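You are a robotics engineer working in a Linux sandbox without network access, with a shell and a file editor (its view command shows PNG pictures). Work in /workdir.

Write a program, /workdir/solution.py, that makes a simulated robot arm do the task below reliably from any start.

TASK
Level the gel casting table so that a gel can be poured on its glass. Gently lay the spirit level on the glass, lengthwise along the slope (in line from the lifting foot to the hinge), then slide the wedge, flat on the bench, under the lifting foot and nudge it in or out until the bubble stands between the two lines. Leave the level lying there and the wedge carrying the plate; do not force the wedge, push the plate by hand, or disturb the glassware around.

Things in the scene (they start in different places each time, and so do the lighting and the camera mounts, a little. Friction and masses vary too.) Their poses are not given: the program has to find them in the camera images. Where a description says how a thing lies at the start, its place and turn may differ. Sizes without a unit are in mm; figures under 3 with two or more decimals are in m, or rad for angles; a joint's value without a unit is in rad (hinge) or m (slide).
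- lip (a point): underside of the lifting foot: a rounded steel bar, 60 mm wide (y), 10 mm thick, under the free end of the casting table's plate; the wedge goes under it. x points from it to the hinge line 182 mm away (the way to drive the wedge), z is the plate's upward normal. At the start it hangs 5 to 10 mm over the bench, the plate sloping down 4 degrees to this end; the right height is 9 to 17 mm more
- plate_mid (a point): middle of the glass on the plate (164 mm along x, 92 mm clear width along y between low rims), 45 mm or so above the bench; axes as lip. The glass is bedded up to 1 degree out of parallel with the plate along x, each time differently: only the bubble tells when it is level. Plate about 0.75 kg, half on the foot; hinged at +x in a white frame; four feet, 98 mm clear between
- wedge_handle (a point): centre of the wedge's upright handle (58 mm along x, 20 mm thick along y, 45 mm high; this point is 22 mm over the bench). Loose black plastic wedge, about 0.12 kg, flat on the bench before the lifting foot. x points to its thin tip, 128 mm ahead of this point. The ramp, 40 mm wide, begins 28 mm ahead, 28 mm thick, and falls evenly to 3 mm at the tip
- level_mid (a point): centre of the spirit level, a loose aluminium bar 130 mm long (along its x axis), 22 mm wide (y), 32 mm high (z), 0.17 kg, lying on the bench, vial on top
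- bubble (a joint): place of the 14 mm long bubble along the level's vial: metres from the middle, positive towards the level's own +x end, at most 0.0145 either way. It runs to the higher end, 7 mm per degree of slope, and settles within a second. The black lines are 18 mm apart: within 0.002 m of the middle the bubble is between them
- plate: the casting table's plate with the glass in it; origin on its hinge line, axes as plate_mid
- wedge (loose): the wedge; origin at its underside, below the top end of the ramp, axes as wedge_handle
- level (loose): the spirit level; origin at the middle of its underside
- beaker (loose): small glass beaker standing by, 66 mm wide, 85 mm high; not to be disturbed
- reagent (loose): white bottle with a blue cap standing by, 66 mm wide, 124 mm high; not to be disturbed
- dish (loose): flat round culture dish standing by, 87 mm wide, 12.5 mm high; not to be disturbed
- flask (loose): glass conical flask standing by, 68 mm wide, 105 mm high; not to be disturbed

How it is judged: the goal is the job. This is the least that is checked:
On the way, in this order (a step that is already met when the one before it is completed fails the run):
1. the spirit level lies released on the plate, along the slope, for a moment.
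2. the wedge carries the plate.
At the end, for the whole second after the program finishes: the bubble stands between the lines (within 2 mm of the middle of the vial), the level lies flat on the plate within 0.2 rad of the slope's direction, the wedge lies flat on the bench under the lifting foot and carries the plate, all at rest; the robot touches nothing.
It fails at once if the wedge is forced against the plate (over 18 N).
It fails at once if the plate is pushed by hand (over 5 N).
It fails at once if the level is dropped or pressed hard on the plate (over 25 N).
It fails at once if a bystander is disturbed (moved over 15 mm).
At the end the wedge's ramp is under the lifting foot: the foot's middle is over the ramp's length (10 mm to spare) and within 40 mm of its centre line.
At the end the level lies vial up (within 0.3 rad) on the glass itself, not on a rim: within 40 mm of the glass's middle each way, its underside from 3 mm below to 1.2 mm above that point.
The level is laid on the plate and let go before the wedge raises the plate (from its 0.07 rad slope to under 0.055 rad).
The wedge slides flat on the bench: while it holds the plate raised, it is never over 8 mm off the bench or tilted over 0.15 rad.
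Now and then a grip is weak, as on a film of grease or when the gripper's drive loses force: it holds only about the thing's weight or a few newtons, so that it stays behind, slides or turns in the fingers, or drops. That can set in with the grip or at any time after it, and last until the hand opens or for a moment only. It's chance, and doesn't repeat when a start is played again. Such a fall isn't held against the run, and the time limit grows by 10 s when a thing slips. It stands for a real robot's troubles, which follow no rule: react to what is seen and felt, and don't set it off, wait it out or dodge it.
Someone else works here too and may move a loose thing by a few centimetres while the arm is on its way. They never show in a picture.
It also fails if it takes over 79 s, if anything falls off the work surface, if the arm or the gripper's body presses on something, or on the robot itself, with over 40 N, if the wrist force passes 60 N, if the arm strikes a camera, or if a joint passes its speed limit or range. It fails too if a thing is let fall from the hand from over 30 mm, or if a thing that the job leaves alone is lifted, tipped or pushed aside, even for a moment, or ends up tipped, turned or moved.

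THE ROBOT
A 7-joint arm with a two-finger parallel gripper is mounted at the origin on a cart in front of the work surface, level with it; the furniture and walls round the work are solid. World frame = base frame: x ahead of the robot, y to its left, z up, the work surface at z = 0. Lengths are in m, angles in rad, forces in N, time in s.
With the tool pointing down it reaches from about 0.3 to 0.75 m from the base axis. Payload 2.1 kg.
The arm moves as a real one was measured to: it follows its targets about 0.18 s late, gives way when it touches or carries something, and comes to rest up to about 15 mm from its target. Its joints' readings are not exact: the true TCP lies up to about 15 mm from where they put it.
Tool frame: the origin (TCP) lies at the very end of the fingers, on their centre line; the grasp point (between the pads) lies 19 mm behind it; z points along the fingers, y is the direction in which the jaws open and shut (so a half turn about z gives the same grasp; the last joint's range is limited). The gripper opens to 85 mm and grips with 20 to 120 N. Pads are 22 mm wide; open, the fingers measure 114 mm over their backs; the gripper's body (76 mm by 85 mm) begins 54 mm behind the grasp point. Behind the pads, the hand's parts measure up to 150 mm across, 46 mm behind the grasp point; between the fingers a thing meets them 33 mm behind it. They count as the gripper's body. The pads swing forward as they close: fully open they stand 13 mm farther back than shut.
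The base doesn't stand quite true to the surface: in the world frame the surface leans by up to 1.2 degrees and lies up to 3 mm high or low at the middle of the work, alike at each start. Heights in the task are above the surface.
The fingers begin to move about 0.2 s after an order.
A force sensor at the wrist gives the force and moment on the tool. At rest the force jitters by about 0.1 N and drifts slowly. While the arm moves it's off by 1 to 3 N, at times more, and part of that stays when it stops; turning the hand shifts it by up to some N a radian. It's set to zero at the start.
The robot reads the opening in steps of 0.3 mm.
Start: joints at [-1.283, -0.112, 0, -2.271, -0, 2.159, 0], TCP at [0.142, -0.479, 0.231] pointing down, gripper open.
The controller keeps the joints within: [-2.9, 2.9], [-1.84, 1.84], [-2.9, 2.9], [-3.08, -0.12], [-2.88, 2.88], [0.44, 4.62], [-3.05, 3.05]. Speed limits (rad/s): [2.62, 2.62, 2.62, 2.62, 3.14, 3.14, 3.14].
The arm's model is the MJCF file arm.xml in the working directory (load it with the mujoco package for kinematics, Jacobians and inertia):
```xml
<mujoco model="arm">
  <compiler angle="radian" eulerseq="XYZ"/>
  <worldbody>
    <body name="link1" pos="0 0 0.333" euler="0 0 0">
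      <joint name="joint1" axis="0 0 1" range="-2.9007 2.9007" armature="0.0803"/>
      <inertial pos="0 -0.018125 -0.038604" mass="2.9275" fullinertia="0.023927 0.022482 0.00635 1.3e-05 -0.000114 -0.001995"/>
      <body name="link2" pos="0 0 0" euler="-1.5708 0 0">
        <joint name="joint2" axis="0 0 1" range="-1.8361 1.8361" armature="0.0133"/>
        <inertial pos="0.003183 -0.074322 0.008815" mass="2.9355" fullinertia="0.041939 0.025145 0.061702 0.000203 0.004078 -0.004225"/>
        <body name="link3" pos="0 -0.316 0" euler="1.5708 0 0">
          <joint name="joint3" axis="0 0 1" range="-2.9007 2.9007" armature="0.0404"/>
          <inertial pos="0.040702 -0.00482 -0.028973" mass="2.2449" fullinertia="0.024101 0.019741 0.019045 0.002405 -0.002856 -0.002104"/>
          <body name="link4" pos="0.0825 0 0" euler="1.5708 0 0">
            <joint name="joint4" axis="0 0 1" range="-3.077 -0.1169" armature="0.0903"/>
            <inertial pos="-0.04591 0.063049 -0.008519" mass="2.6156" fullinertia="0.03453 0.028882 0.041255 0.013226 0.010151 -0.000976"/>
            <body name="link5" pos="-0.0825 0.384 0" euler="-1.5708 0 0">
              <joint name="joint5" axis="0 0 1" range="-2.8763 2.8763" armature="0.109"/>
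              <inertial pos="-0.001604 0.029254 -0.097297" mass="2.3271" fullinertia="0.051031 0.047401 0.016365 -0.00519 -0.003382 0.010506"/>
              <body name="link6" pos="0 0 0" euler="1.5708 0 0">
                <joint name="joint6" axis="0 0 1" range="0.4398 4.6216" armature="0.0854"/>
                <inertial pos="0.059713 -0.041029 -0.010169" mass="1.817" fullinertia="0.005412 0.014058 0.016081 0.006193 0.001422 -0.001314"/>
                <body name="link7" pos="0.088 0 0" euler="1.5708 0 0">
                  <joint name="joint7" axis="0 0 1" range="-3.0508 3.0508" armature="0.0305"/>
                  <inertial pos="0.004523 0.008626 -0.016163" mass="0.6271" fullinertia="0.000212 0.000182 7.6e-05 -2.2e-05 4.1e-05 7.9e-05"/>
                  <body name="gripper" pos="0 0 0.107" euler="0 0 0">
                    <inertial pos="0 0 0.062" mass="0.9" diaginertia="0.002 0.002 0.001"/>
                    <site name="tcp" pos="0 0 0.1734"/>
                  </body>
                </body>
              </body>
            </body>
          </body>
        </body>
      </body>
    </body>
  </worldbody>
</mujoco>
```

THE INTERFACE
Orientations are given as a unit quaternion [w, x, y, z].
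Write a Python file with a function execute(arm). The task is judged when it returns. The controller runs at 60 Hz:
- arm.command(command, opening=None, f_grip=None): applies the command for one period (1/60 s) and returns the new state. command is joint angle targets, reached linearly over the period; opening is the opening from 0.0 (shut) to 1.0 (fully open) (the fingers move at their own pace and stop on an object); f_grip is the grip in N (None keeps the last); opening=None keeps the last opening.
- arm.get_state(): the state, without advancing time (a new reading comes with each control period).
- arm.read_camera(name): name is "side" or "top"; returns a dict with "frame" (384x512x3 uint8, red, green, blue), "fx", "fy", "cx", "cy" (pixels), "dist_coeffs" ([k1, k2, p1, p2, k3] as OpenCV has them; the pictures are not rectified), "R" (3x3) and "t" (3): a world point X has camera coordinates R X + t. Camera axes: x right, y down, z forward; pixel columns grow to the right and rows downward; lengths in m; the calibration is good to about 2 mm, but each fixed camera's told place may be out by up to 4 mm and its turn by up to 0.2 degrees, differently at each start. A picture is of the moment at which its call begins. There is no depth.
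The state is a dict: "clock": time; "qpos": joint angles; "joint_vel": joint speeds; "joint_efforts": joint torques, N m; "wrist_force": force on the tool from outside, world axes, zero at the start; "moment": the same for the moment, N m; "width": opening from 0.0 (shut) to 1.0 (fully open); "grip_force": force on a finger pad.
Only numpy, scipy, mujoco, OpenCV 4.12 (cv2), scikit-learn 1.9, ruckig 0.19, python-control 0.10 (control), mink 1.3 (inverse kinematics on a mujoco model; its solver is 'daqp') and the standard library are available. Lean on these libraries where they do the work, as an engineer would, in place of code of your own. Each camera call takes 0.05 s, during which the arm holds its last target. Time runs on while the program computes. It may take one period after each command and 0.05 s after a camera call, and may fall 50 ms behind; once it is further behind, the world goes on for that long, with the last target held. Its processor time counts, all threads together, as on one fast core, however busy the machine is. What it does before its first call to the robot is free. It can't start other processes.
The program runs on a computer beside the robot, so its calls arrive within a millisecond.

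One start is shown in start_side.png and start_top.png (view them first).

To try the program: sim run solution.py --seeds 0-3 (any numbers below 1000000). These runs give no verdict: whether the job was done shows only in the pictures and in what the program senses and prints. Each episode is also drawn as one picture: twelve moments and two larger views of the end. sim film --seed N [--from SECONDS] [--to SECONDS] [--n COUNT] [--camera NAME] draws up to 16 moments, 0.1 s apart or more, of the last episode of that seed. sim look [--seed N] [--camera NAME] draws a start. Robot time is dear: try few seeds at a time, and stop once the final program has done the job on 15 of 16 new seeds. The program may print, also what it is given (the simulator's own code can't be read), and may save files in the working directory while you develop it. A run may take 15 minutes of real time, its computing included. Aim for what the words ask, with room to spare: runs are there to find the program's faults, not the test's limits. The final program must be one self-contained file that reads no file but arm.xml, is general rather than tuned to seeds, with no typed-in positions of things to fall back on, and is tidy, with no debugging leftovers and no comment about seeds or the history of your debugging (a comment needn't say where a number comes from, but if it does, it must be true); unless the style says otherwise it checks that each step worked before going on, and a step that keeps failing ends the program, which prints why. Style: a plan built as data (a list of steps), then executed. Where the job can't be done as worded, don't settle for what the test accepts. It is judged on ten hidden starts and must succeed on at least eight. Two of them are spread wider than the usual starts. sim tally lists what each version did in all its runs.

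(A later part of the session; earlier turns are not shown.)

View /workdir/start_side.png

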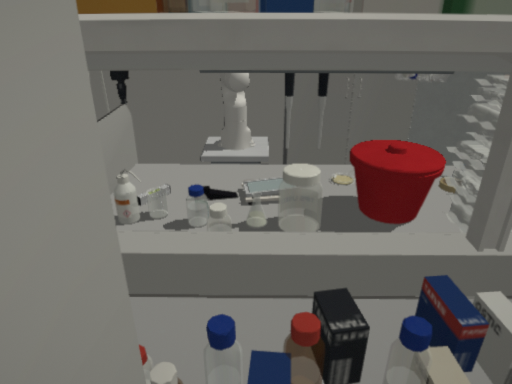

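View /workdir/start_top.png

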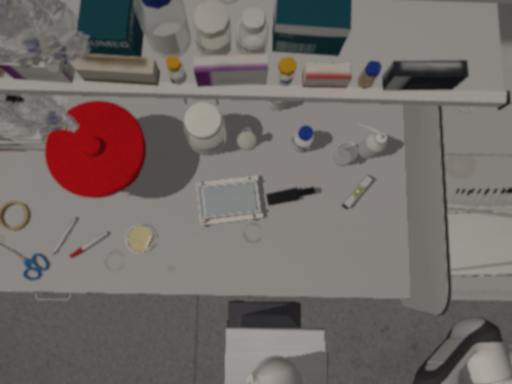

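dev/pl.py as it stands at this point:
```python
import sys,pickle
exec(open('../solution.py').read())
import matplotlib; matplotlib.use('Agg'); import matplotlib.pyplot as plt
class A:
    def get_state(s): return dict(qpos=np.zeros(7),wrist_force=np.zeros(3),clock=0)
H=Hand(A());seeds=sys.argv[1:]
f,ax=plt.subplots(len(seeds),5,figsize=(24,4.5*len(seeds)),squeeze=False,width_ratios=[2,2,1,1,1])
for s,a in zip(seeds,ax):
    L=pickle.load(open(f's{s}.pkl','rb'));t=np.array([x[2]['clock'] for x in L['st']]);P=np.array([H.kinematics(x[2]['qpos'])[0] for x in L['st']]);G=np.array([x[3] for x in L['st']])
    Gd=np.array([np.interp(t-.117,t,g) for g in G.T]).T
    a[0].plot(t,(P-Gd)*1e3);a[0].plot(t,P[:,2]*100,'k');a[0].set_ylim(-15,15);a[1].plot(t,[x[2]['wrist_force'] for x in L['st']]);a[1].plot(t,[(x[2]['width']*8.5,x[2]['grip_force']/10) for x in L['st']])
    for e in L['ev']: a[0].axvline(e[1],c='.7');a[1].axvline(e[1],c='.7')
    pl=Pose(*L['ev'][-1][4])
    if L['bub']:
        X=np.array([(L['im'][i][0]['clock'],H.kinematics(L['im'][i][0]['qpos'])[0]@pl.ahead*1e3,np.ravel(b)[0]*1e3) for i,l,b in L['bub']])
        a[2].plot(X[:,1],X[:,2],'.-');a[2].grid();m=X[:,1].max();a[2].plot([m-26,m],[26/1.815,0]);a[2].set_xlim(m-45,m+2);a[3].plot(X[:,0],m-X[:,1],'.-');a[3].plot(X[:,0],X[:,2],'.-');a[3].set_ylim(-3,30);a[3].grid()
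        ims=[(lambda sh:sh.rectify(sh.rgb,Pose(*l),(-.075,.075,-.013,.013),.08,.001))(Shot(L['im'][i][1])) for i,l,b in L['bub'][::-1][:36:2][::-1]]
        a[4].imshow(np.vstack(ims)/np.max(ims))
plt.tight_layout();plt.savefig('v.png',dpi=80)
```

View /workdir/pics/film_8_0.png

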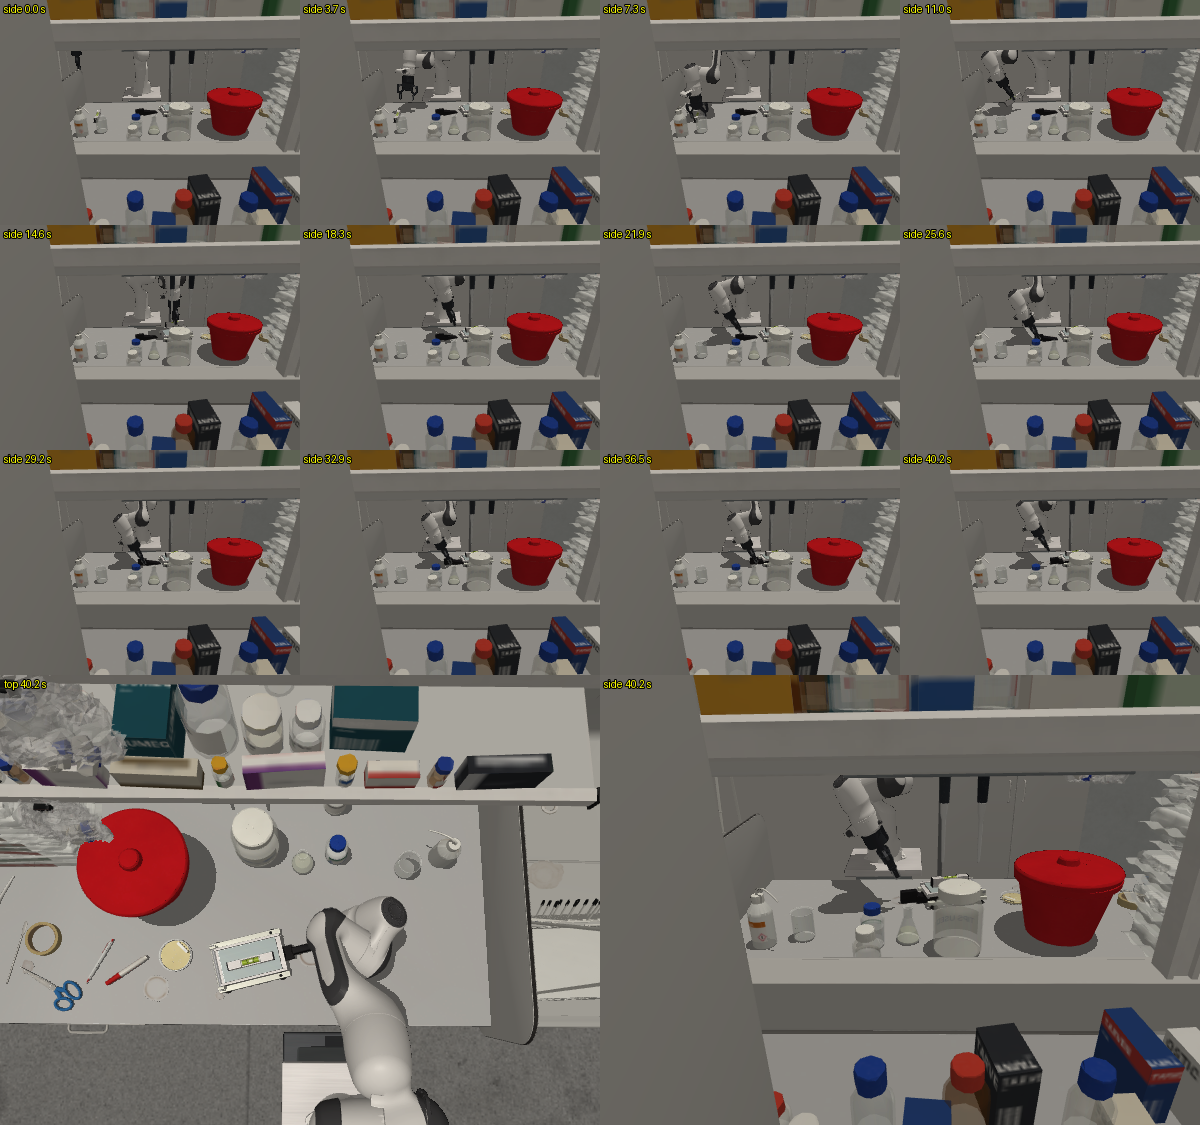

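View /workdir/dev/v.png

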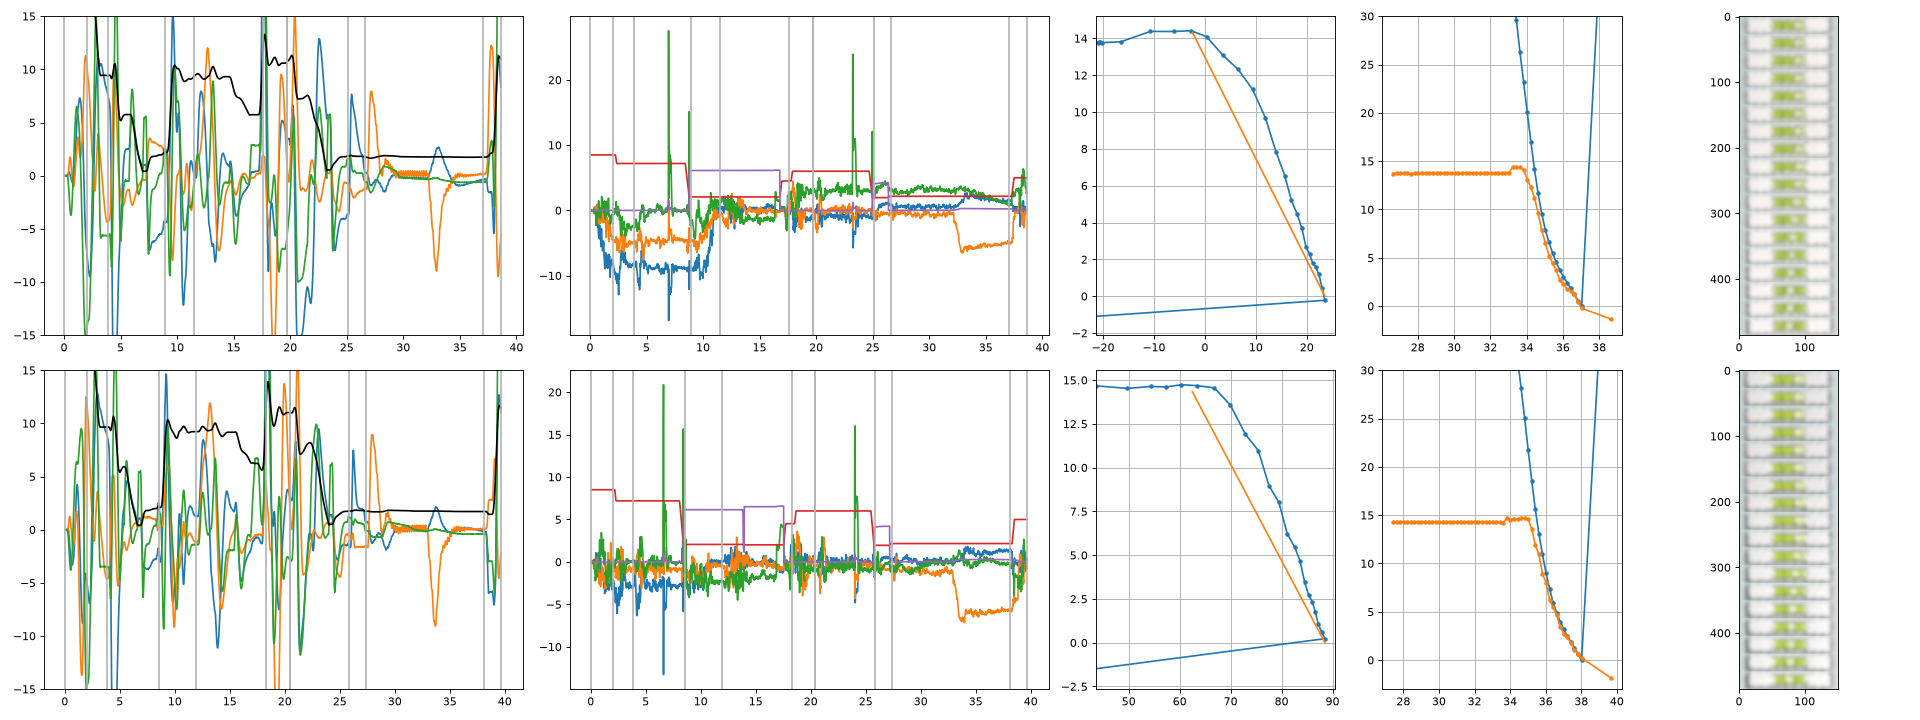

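```bash
cd /workdir/dev; cat > plant.py <<'E'
import mujoco,numpy as np,pickle,glob
from collections import deque
P0=np.r_[[60,50,50,25,35,25,10.],[10,8,5,5,5,4,2.],[.7,1,.7,.8,.7,.5,.3],300,5,30,1,.02]
class Plant:
    def __init__(s,p,bias,q):
        s.m=mujoco.MjModel.from_xml_path('arm.xml');s.m.opt.gravity[:]=0;s.m.opt.timestep=1/240;s.m.dof_damping[:]=p[7:14];s.m.dof_frictionloss[:]=p[14:21];s.m.dof_solimp[:,:2]=.999;s.m.dof_solref[:,0]=.01
        s.d=mujoco.MjData(s.m);s.d.qpos[:]=q;mujoco.mj_forward(s.m,s.d);s.p=p;s.b=bias;s.buf=deque([q]*2,2);s.f=q.copy();s.J=np.zeros((6,7));s.kx=np.repeat(p[21:23],3);s.dx=np.repeat(p[23:25],3);s.al=1-np.exp(-1/240/p[25])
    def get_state(s): return dict(clock=s.d.time,qpos=s.d.qpos.copy(),joint_vel=s.d.qvel.copy(),wrist_force=np.zeros(3),width=1,grip_force=0)
    def command(s,c,o=None,g=None):
        s.buf.append(c);d=s.d;J=s.J;mujoco.mj_jacSite(s.m,d,J[:3],J[3:],0);K=np.diag(s.p[:7])+(J.T*s.kx)@J;D=(J.T*s.dx)@J
        for _ in range(4):
            s.f+=s.al*(s.buf[0]-s.f);d.qfrc_applied[:]=K@(s.f-d.qpos)-D@d.qvel+s.b;mujoco.mj_step(s.m,d)
        return s.get_state()
def segs():
    out=[]
    for f,rs in(('s0',[(0,6.8),(17.0,23.2),(26.6,31)]),('s2',[(17.6,23.8)])):
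        L=pickle.load(open(f'id_{f}.pkl','rb'))['st']
        for a,b in rs: out.append([(x[0],x[2]) for x in L if a<=x[2]['clock']<=b])
    return out
S=None
def res(x):
    global S
    S=S or segs();r=[]
    for g in S:
        pl=Plant(P0*np.exp(x[:26]),x[26:],g[0][1]['qpos']);pl.buf.extend([g[0][0]]*2);pl.f=g[0][0].copy()
        for (c0,s0),(c,s) in zip(g,g[1:]):
            for _ in range(round((s['clock']-s0['clock'])*60)-1): pl.command(c0)
            r.append(pl.command(c)['qpos']-s['qpos'])
    return np.r_[np.nan_to_num(np.ravel(r[::3])),x*.004]
if __name__=='__main__':
    from multiprocessing import Pool
    from scipy.optimize import least_squares
    pool=Pool(4)
    def jac(x):
        R=pool.map(res,[x]+list(x+.02*np.eye(33)));return (np.array(R[1:])-R[0]).T/.02
    f=least_squares(res,np.zeros(33),jac,max_nfev=25);np.save('plant.npy',f.x);print((P0*np.exp(f.x[:26])).round(2),f.x[26:].round(2),f.fun[:-33].reshape(-1,7).std(0))
E
cp s0.pkl id_s0.pkl; cp s2.pkl id_s2.pkl; time OMP_NUM_THREADS=1 python3 plant.py
```

```text
[6.671e+01 4.351e+01 4.755e+01 3.832e+01 9.160e+01 4.448e+01 1.884e+01
 8.550e+00 7.770e+00 1.110e+01 7.170e+00 7.440e+00 4.210e+00 2.380e+00
 1.090e+00 1.180e+00 8.200e-01 1.560e+00 2.810e+00 7.500e-01 8.600e-01
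 3.088e+02 2.332e+01 1.731e+01 2.720e+00 7.000e-02] [ 0.02  0.3  -0.01  0.14 -0.18  0.07  0.23] [0.00242257 0.00272508 0.00293649 0.0025835  0.00181895 0.00359654
 0.00158188]

real	0m15.316s
user	0m49.469s
sys	0m0.617s
```

```bash
cd /workdir/dev; cat > tune.py <<'E'
from plant import *
exec(open('../solution.py').read())
X=np.load('plant.npy');PP=P0*np.exp(X[:26]);q0=np.array([-1.283,-.112,0,-2.271,0,2.159,0])
class Ideal:
    def __init__(s): s.q=q0
    def get_state(s): return dict(qpos=s.q,wrist_force=np.zeros(3),clock=0,width=1)
    def command(s,*a): s.q=s.h.q_goal;s.L.append(s.q);return s.get_state()
def ref(l,ly,p,py):
    a=Ideal();a.L=[];h=a.h=Hand(a);l=np.array(l);p=np.array(p);A=heading(py);o=l/np.linalg.norm(l)
    def st(): 
        for _ in range(22):h.tick(h.goal)
    def dn(d,v):
        for _ in range(int(np.linalg.norm(d)/v*60)):h.tick(h.goal+d/np.linalg.norm(d)*v/60)
    h.move(PARK,hand_rotation(ly),via=h.goal+(-.07,.08,.16));h.move(l-.11*o+.1*UP,hand_rotation(ly,-.2*o));st();h.move(l+.06*UP,hand_rotation(ly),via=l+.1*UP);st();h.move(l+.025*UP);dn(-.02*UP,.02);st();h.move(l+.018*UP);st()
    s=np.array([.42,-.17,.09]);h.move(l*.6+s*.4+.054*UP,via=l+.09*UP);h.move(s,hand_rotation(py-np.pi,-.45*A));st();h.move(p+.09*UP,hand_rotation(py-np.pi),speed=.2);st();dn(-.03*UP,.02);st();h.move(p+.11*UP)
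    h.move(p-.33*A+.1*UP,hand_rotation(py-np.pi,-.45*A));st();h.move(p-.25*A+.07*UP);st();dn(-.06*UP,.03);st();h.move(p-.25*A+.018*UP);st();h.move(h.goal+(.02,0,0),speed=.05);st();dn(.05*A,.025);st()
    Q=np.array(a.L);return Q,np.array([h.kinematics(q)[2] for q in Q])
REF=[ref([.53,-.27,0],-2.8,[.45,.25,0],1.8),ref([.45,-.25,0],-.3,[.57,.14,0],1.4)]
C0=np.r_[[.08]*7,[.011,.017,.01,.019,.021,.016,.02],.0015,.003,.1]
def run(c,ki,kp,delay,coupled,fs=1):
    r=[]
    for Q,Js in REF:
        p=PP.copy();p[14:21]*=fs;pl=Plant(p,X[26:],q0);q=q0;trim=np.zeros(7);drag=np.zeros(7);vp=np.zeros(7)
        for i in range(1,len(Q)):
            ch=Q[i]-Q[i-1];v=ch*60;J=Js[i];k=max(i-delay,0);err=np.clip(Q[k]-q,-.02,.02)
            sp=abs(Q[i]-Q[max(k-4,0)]).max()*60/(delay+4)
            trim=trim+ki*err/60/(1+(sp/c[16])**2);drag+=(np.sign(ch)-drag)*np.minimum(abs(ch)/c[14],.3)
            db=c[7:14]*drag
            if coupled: db=np.linalg.solve(np.diag(PP[:7])+(J.T*pl.kx)@J,db*80)
            q=pl.command(Q[i]+c[:7]*v+db+trim+kp*err)['qpos'];k=max(i+1-delay,0);e=J@(q-Q[k]);r.append(e*[1,1,1,.1,.1,.1]/(1+sp/.3))
    return np.array(r)
def job(a):
    f=least_squares(lambda x:np.r_[run(C0*np.exp(x-1),*a).ravel(),(x-1)*.01],np.ones(17),diff_step=.03,max_nfev=10);c=C0*np.exp(f.x-1)
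    return a,c.round(4),[(run(c,*a,fs).std(0)*1e3).round(1) for fs in(1,.75,1.25)]
if __name__=='__main__':
    np.set_printoptions(linewidth=200,suppress=True)
    c=C0.copy();c[16]=100;print(run(c,2.5,0,7,0).std(0)*1e3)
    from multiprocessing import Pool
    for r in Pool(4).map(job,[(2,0,7,0),(2,0,7,1),(2,0,10,0),(2,0,10,1),(2,.5,10,1),(2,.5,10,0),(2,.5,12,1),(3,1,10,1)]):print(*r)
E
time OMP_NUM_THREADS=1 python3 tune.py
cat > bub.py <<'E'
import sys,pickle
exec(open('../solution.py').read())
class A:
    def get_state(s): return dict(qpos=np.zeros(7),wrist_force=np.zeros(3),clock=0)
H=Hand(A())
for s in sys.argv[1:]:
    L=pickle.load(open(f's{s}.pkl','rb'));pl=Pose(*L['ev'][-1][4]);t=np.array([x[2]['clock'] for x in L['st']]);P=np.array([H.kinematics(x[2]['qpos'])[0] for x in L['st']])@pl.ahead*1e3
    B=np.array([(L['im'][i][0]['clock'],np.ravel(b)[0]*1e3) for i,l,b in L['bub']]);T=np.arange(B[0,0],B[-1,0]+.02,.01);W=np.maximum.accumulate(np.interp(T,t,P))
    def m(p):
        u=(W[-1]-W)/p[1]+p[0];b=14.5;v=0;o=[]
        for x in u:
            v+=.01*((min(x,14.5+p[4])-b)-p[2]*v)/p[3];b+=.01*v
            if b>14.5:b,v=14.5,0
            o.append(b)
        return (np.interp(B[:,0],T,o)-B[:,1])[B[:,1]<13.5]
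    for sat in(0,100):
        f=least_squares(lambda p:m([*p,sat]),[0,1.8,.4,.03],bounds=([-5,1,0,.005],[5,3,1,1]));print(s,sat,f.x.round(3),f.fun.std().round(2),'coast',W[-1]-np.interp(B[-2,0],T,W))
E
python3 bub.py 0 2
```

```text
[3.23788802 3.21496215 4.33534021 0.5220805  0.73622237 0.71861629]
(2, 0, 7, 0) [0.0635 0.1147 0.08   0.1067 0.0722 0.0965 0.0921 0.0032 0.0044 0.01   0.0079 0.0196 0.0054 0.0175 0.0102 0.003  0.2756] [array([1.9, 1.9, 2.6, 0.4, 0.5, 0.4]), array([1.8, 2.1, 2.4, 0.4, 0.5, 0.4]), array([2.6, 2. , 2.6, 0.6, 0.7, 0.4])]
(2, 0, 7, 1) [0.0523 0.0862 0.08   0.0772 0.0437 0.0713 0.0782 0.0116 0.013  0.01   0.019  0.0407 0.006  0.0057 0.0009 0.003  0.0777] [array([1.2, 2. , 1.9, 0.4, 0.4, 0.6]), array([1.7, 2.5, 2.1, 0.6, 0.5, 0.6]), array([1.7, 1.9, 2. , 0.4, 0.4, 0.7])]
(2, 0, 10, 0) [0.029  0.0891 0.08   0.075  0.0465 0.0759 0.0467 0.0036 0.0044 0.01   0.0087 0.0209 0.0045 0.0201 0.0099 0.003  0.4426] [array([1.8, 1.7, 2.3, 0.4, 0.5, 0.4]), array([1.6, 1.8, 2.1, 0.3, 0.5, 0.4]), array([2.5, 1.6, 2.3, 0.6, 0.6, 0.5])]
(2, 0, 10, 1) [0.0285 0.0586 0.08   0.0463 0.0533 0.0403 0.0522 0.0027 0.0128 0.01   0.0198 0.0357 0.0065 0.0083 0.001  0.003  0.1146] [array([1. , 1.4, 1.4, 0.2, 0.3, 0.4]), array([1.6, 1.9, 1.6, 0.5, 0.5, 0.4]), array([1.5, 1.5, 1.6, 0.4, 0.4, 0.5])]
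(2, 0.5, 10, 1) [0.0342 0.0811 0.08   0.0618 0.0613 0.0536 0.0602 0.0116 0.0101 0.01   0.0197 0.0361 0.0081 0.0057 0.0002 0.003  0.1097] [array([0.9, 1.2, 1.3, 0.2, 0.2, 0.4]), array([1.3, 1.4, 1.4, 0.4, 0.3, 0.4]), array([1.2, 1.2, 1.4, 0.3, 0.3, 0.5])]
(2, 0.5, 10, 0) [0.0458 0.0946 0.08   0.0777 0.083  0.0666 0.0609 0.0034 0.0057 0.01   0.0092 0.0187 0.0067 0.0161 0.0095 0.003  0.2223] [array([1.4, 1.3, 1.8, 0.3, 0.4, 0.4]), array([1.2, 1.4, 1.6, 0.2, 0.3, 0.4]), array([1.8, 1.2, 2. , 0.5, 0.5, 0.4])]
(2, 0.5, 12, 1) [0.0152 0.0679 0.08   0.0418 0.0492 0.0416 0.0401 0.0117 0.0111 0.01   0.0189 0.0349 0.0062 0.0061 0.0008 0.003  0.1287] [array([0.9, 1.2, 1.1, 0.2, 0.2, 0.4]), array([1.1, 1.3, 1.2, 0.4, 0.3, 0.4]), array([1.2, 1.1, 1.3, 0.3, 0.3, 0.5])]
(3, 1, 10, 1) [0.0468 0.0961 0.08   0.0711 0.0778 0.0574 0.0661 0.0114 0.0097 0.01   0.0185 0.0352 0.0076 0.0067 0.0008 0.003  0.062 ] [array([0.8, 1. , 1.2, 0.1, 0.2, 0.3]), array([1. , 1.1, 1.2, 0.3, 0.2, 0.3]), array([0.9, 1. , 1.3, 0.2, 0.2, 0.3])]
0 0 [-2.792  2.984  0.55   0.512] 0.41 coast 12.532381765205873
0 100 [-2.792  2.984  0.55   0.512] 0.41 coast 12.532381765205873
2 0 [-2.106  2.2    0.663  0.267] 0.23 coast 4.31445358734571
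2 100 [-2.106  2.2    0.663  0.267] 0.23 coast 4.31445358734571

real	1m20.816s
user	4m54.171s
sys	0m0.383s
```

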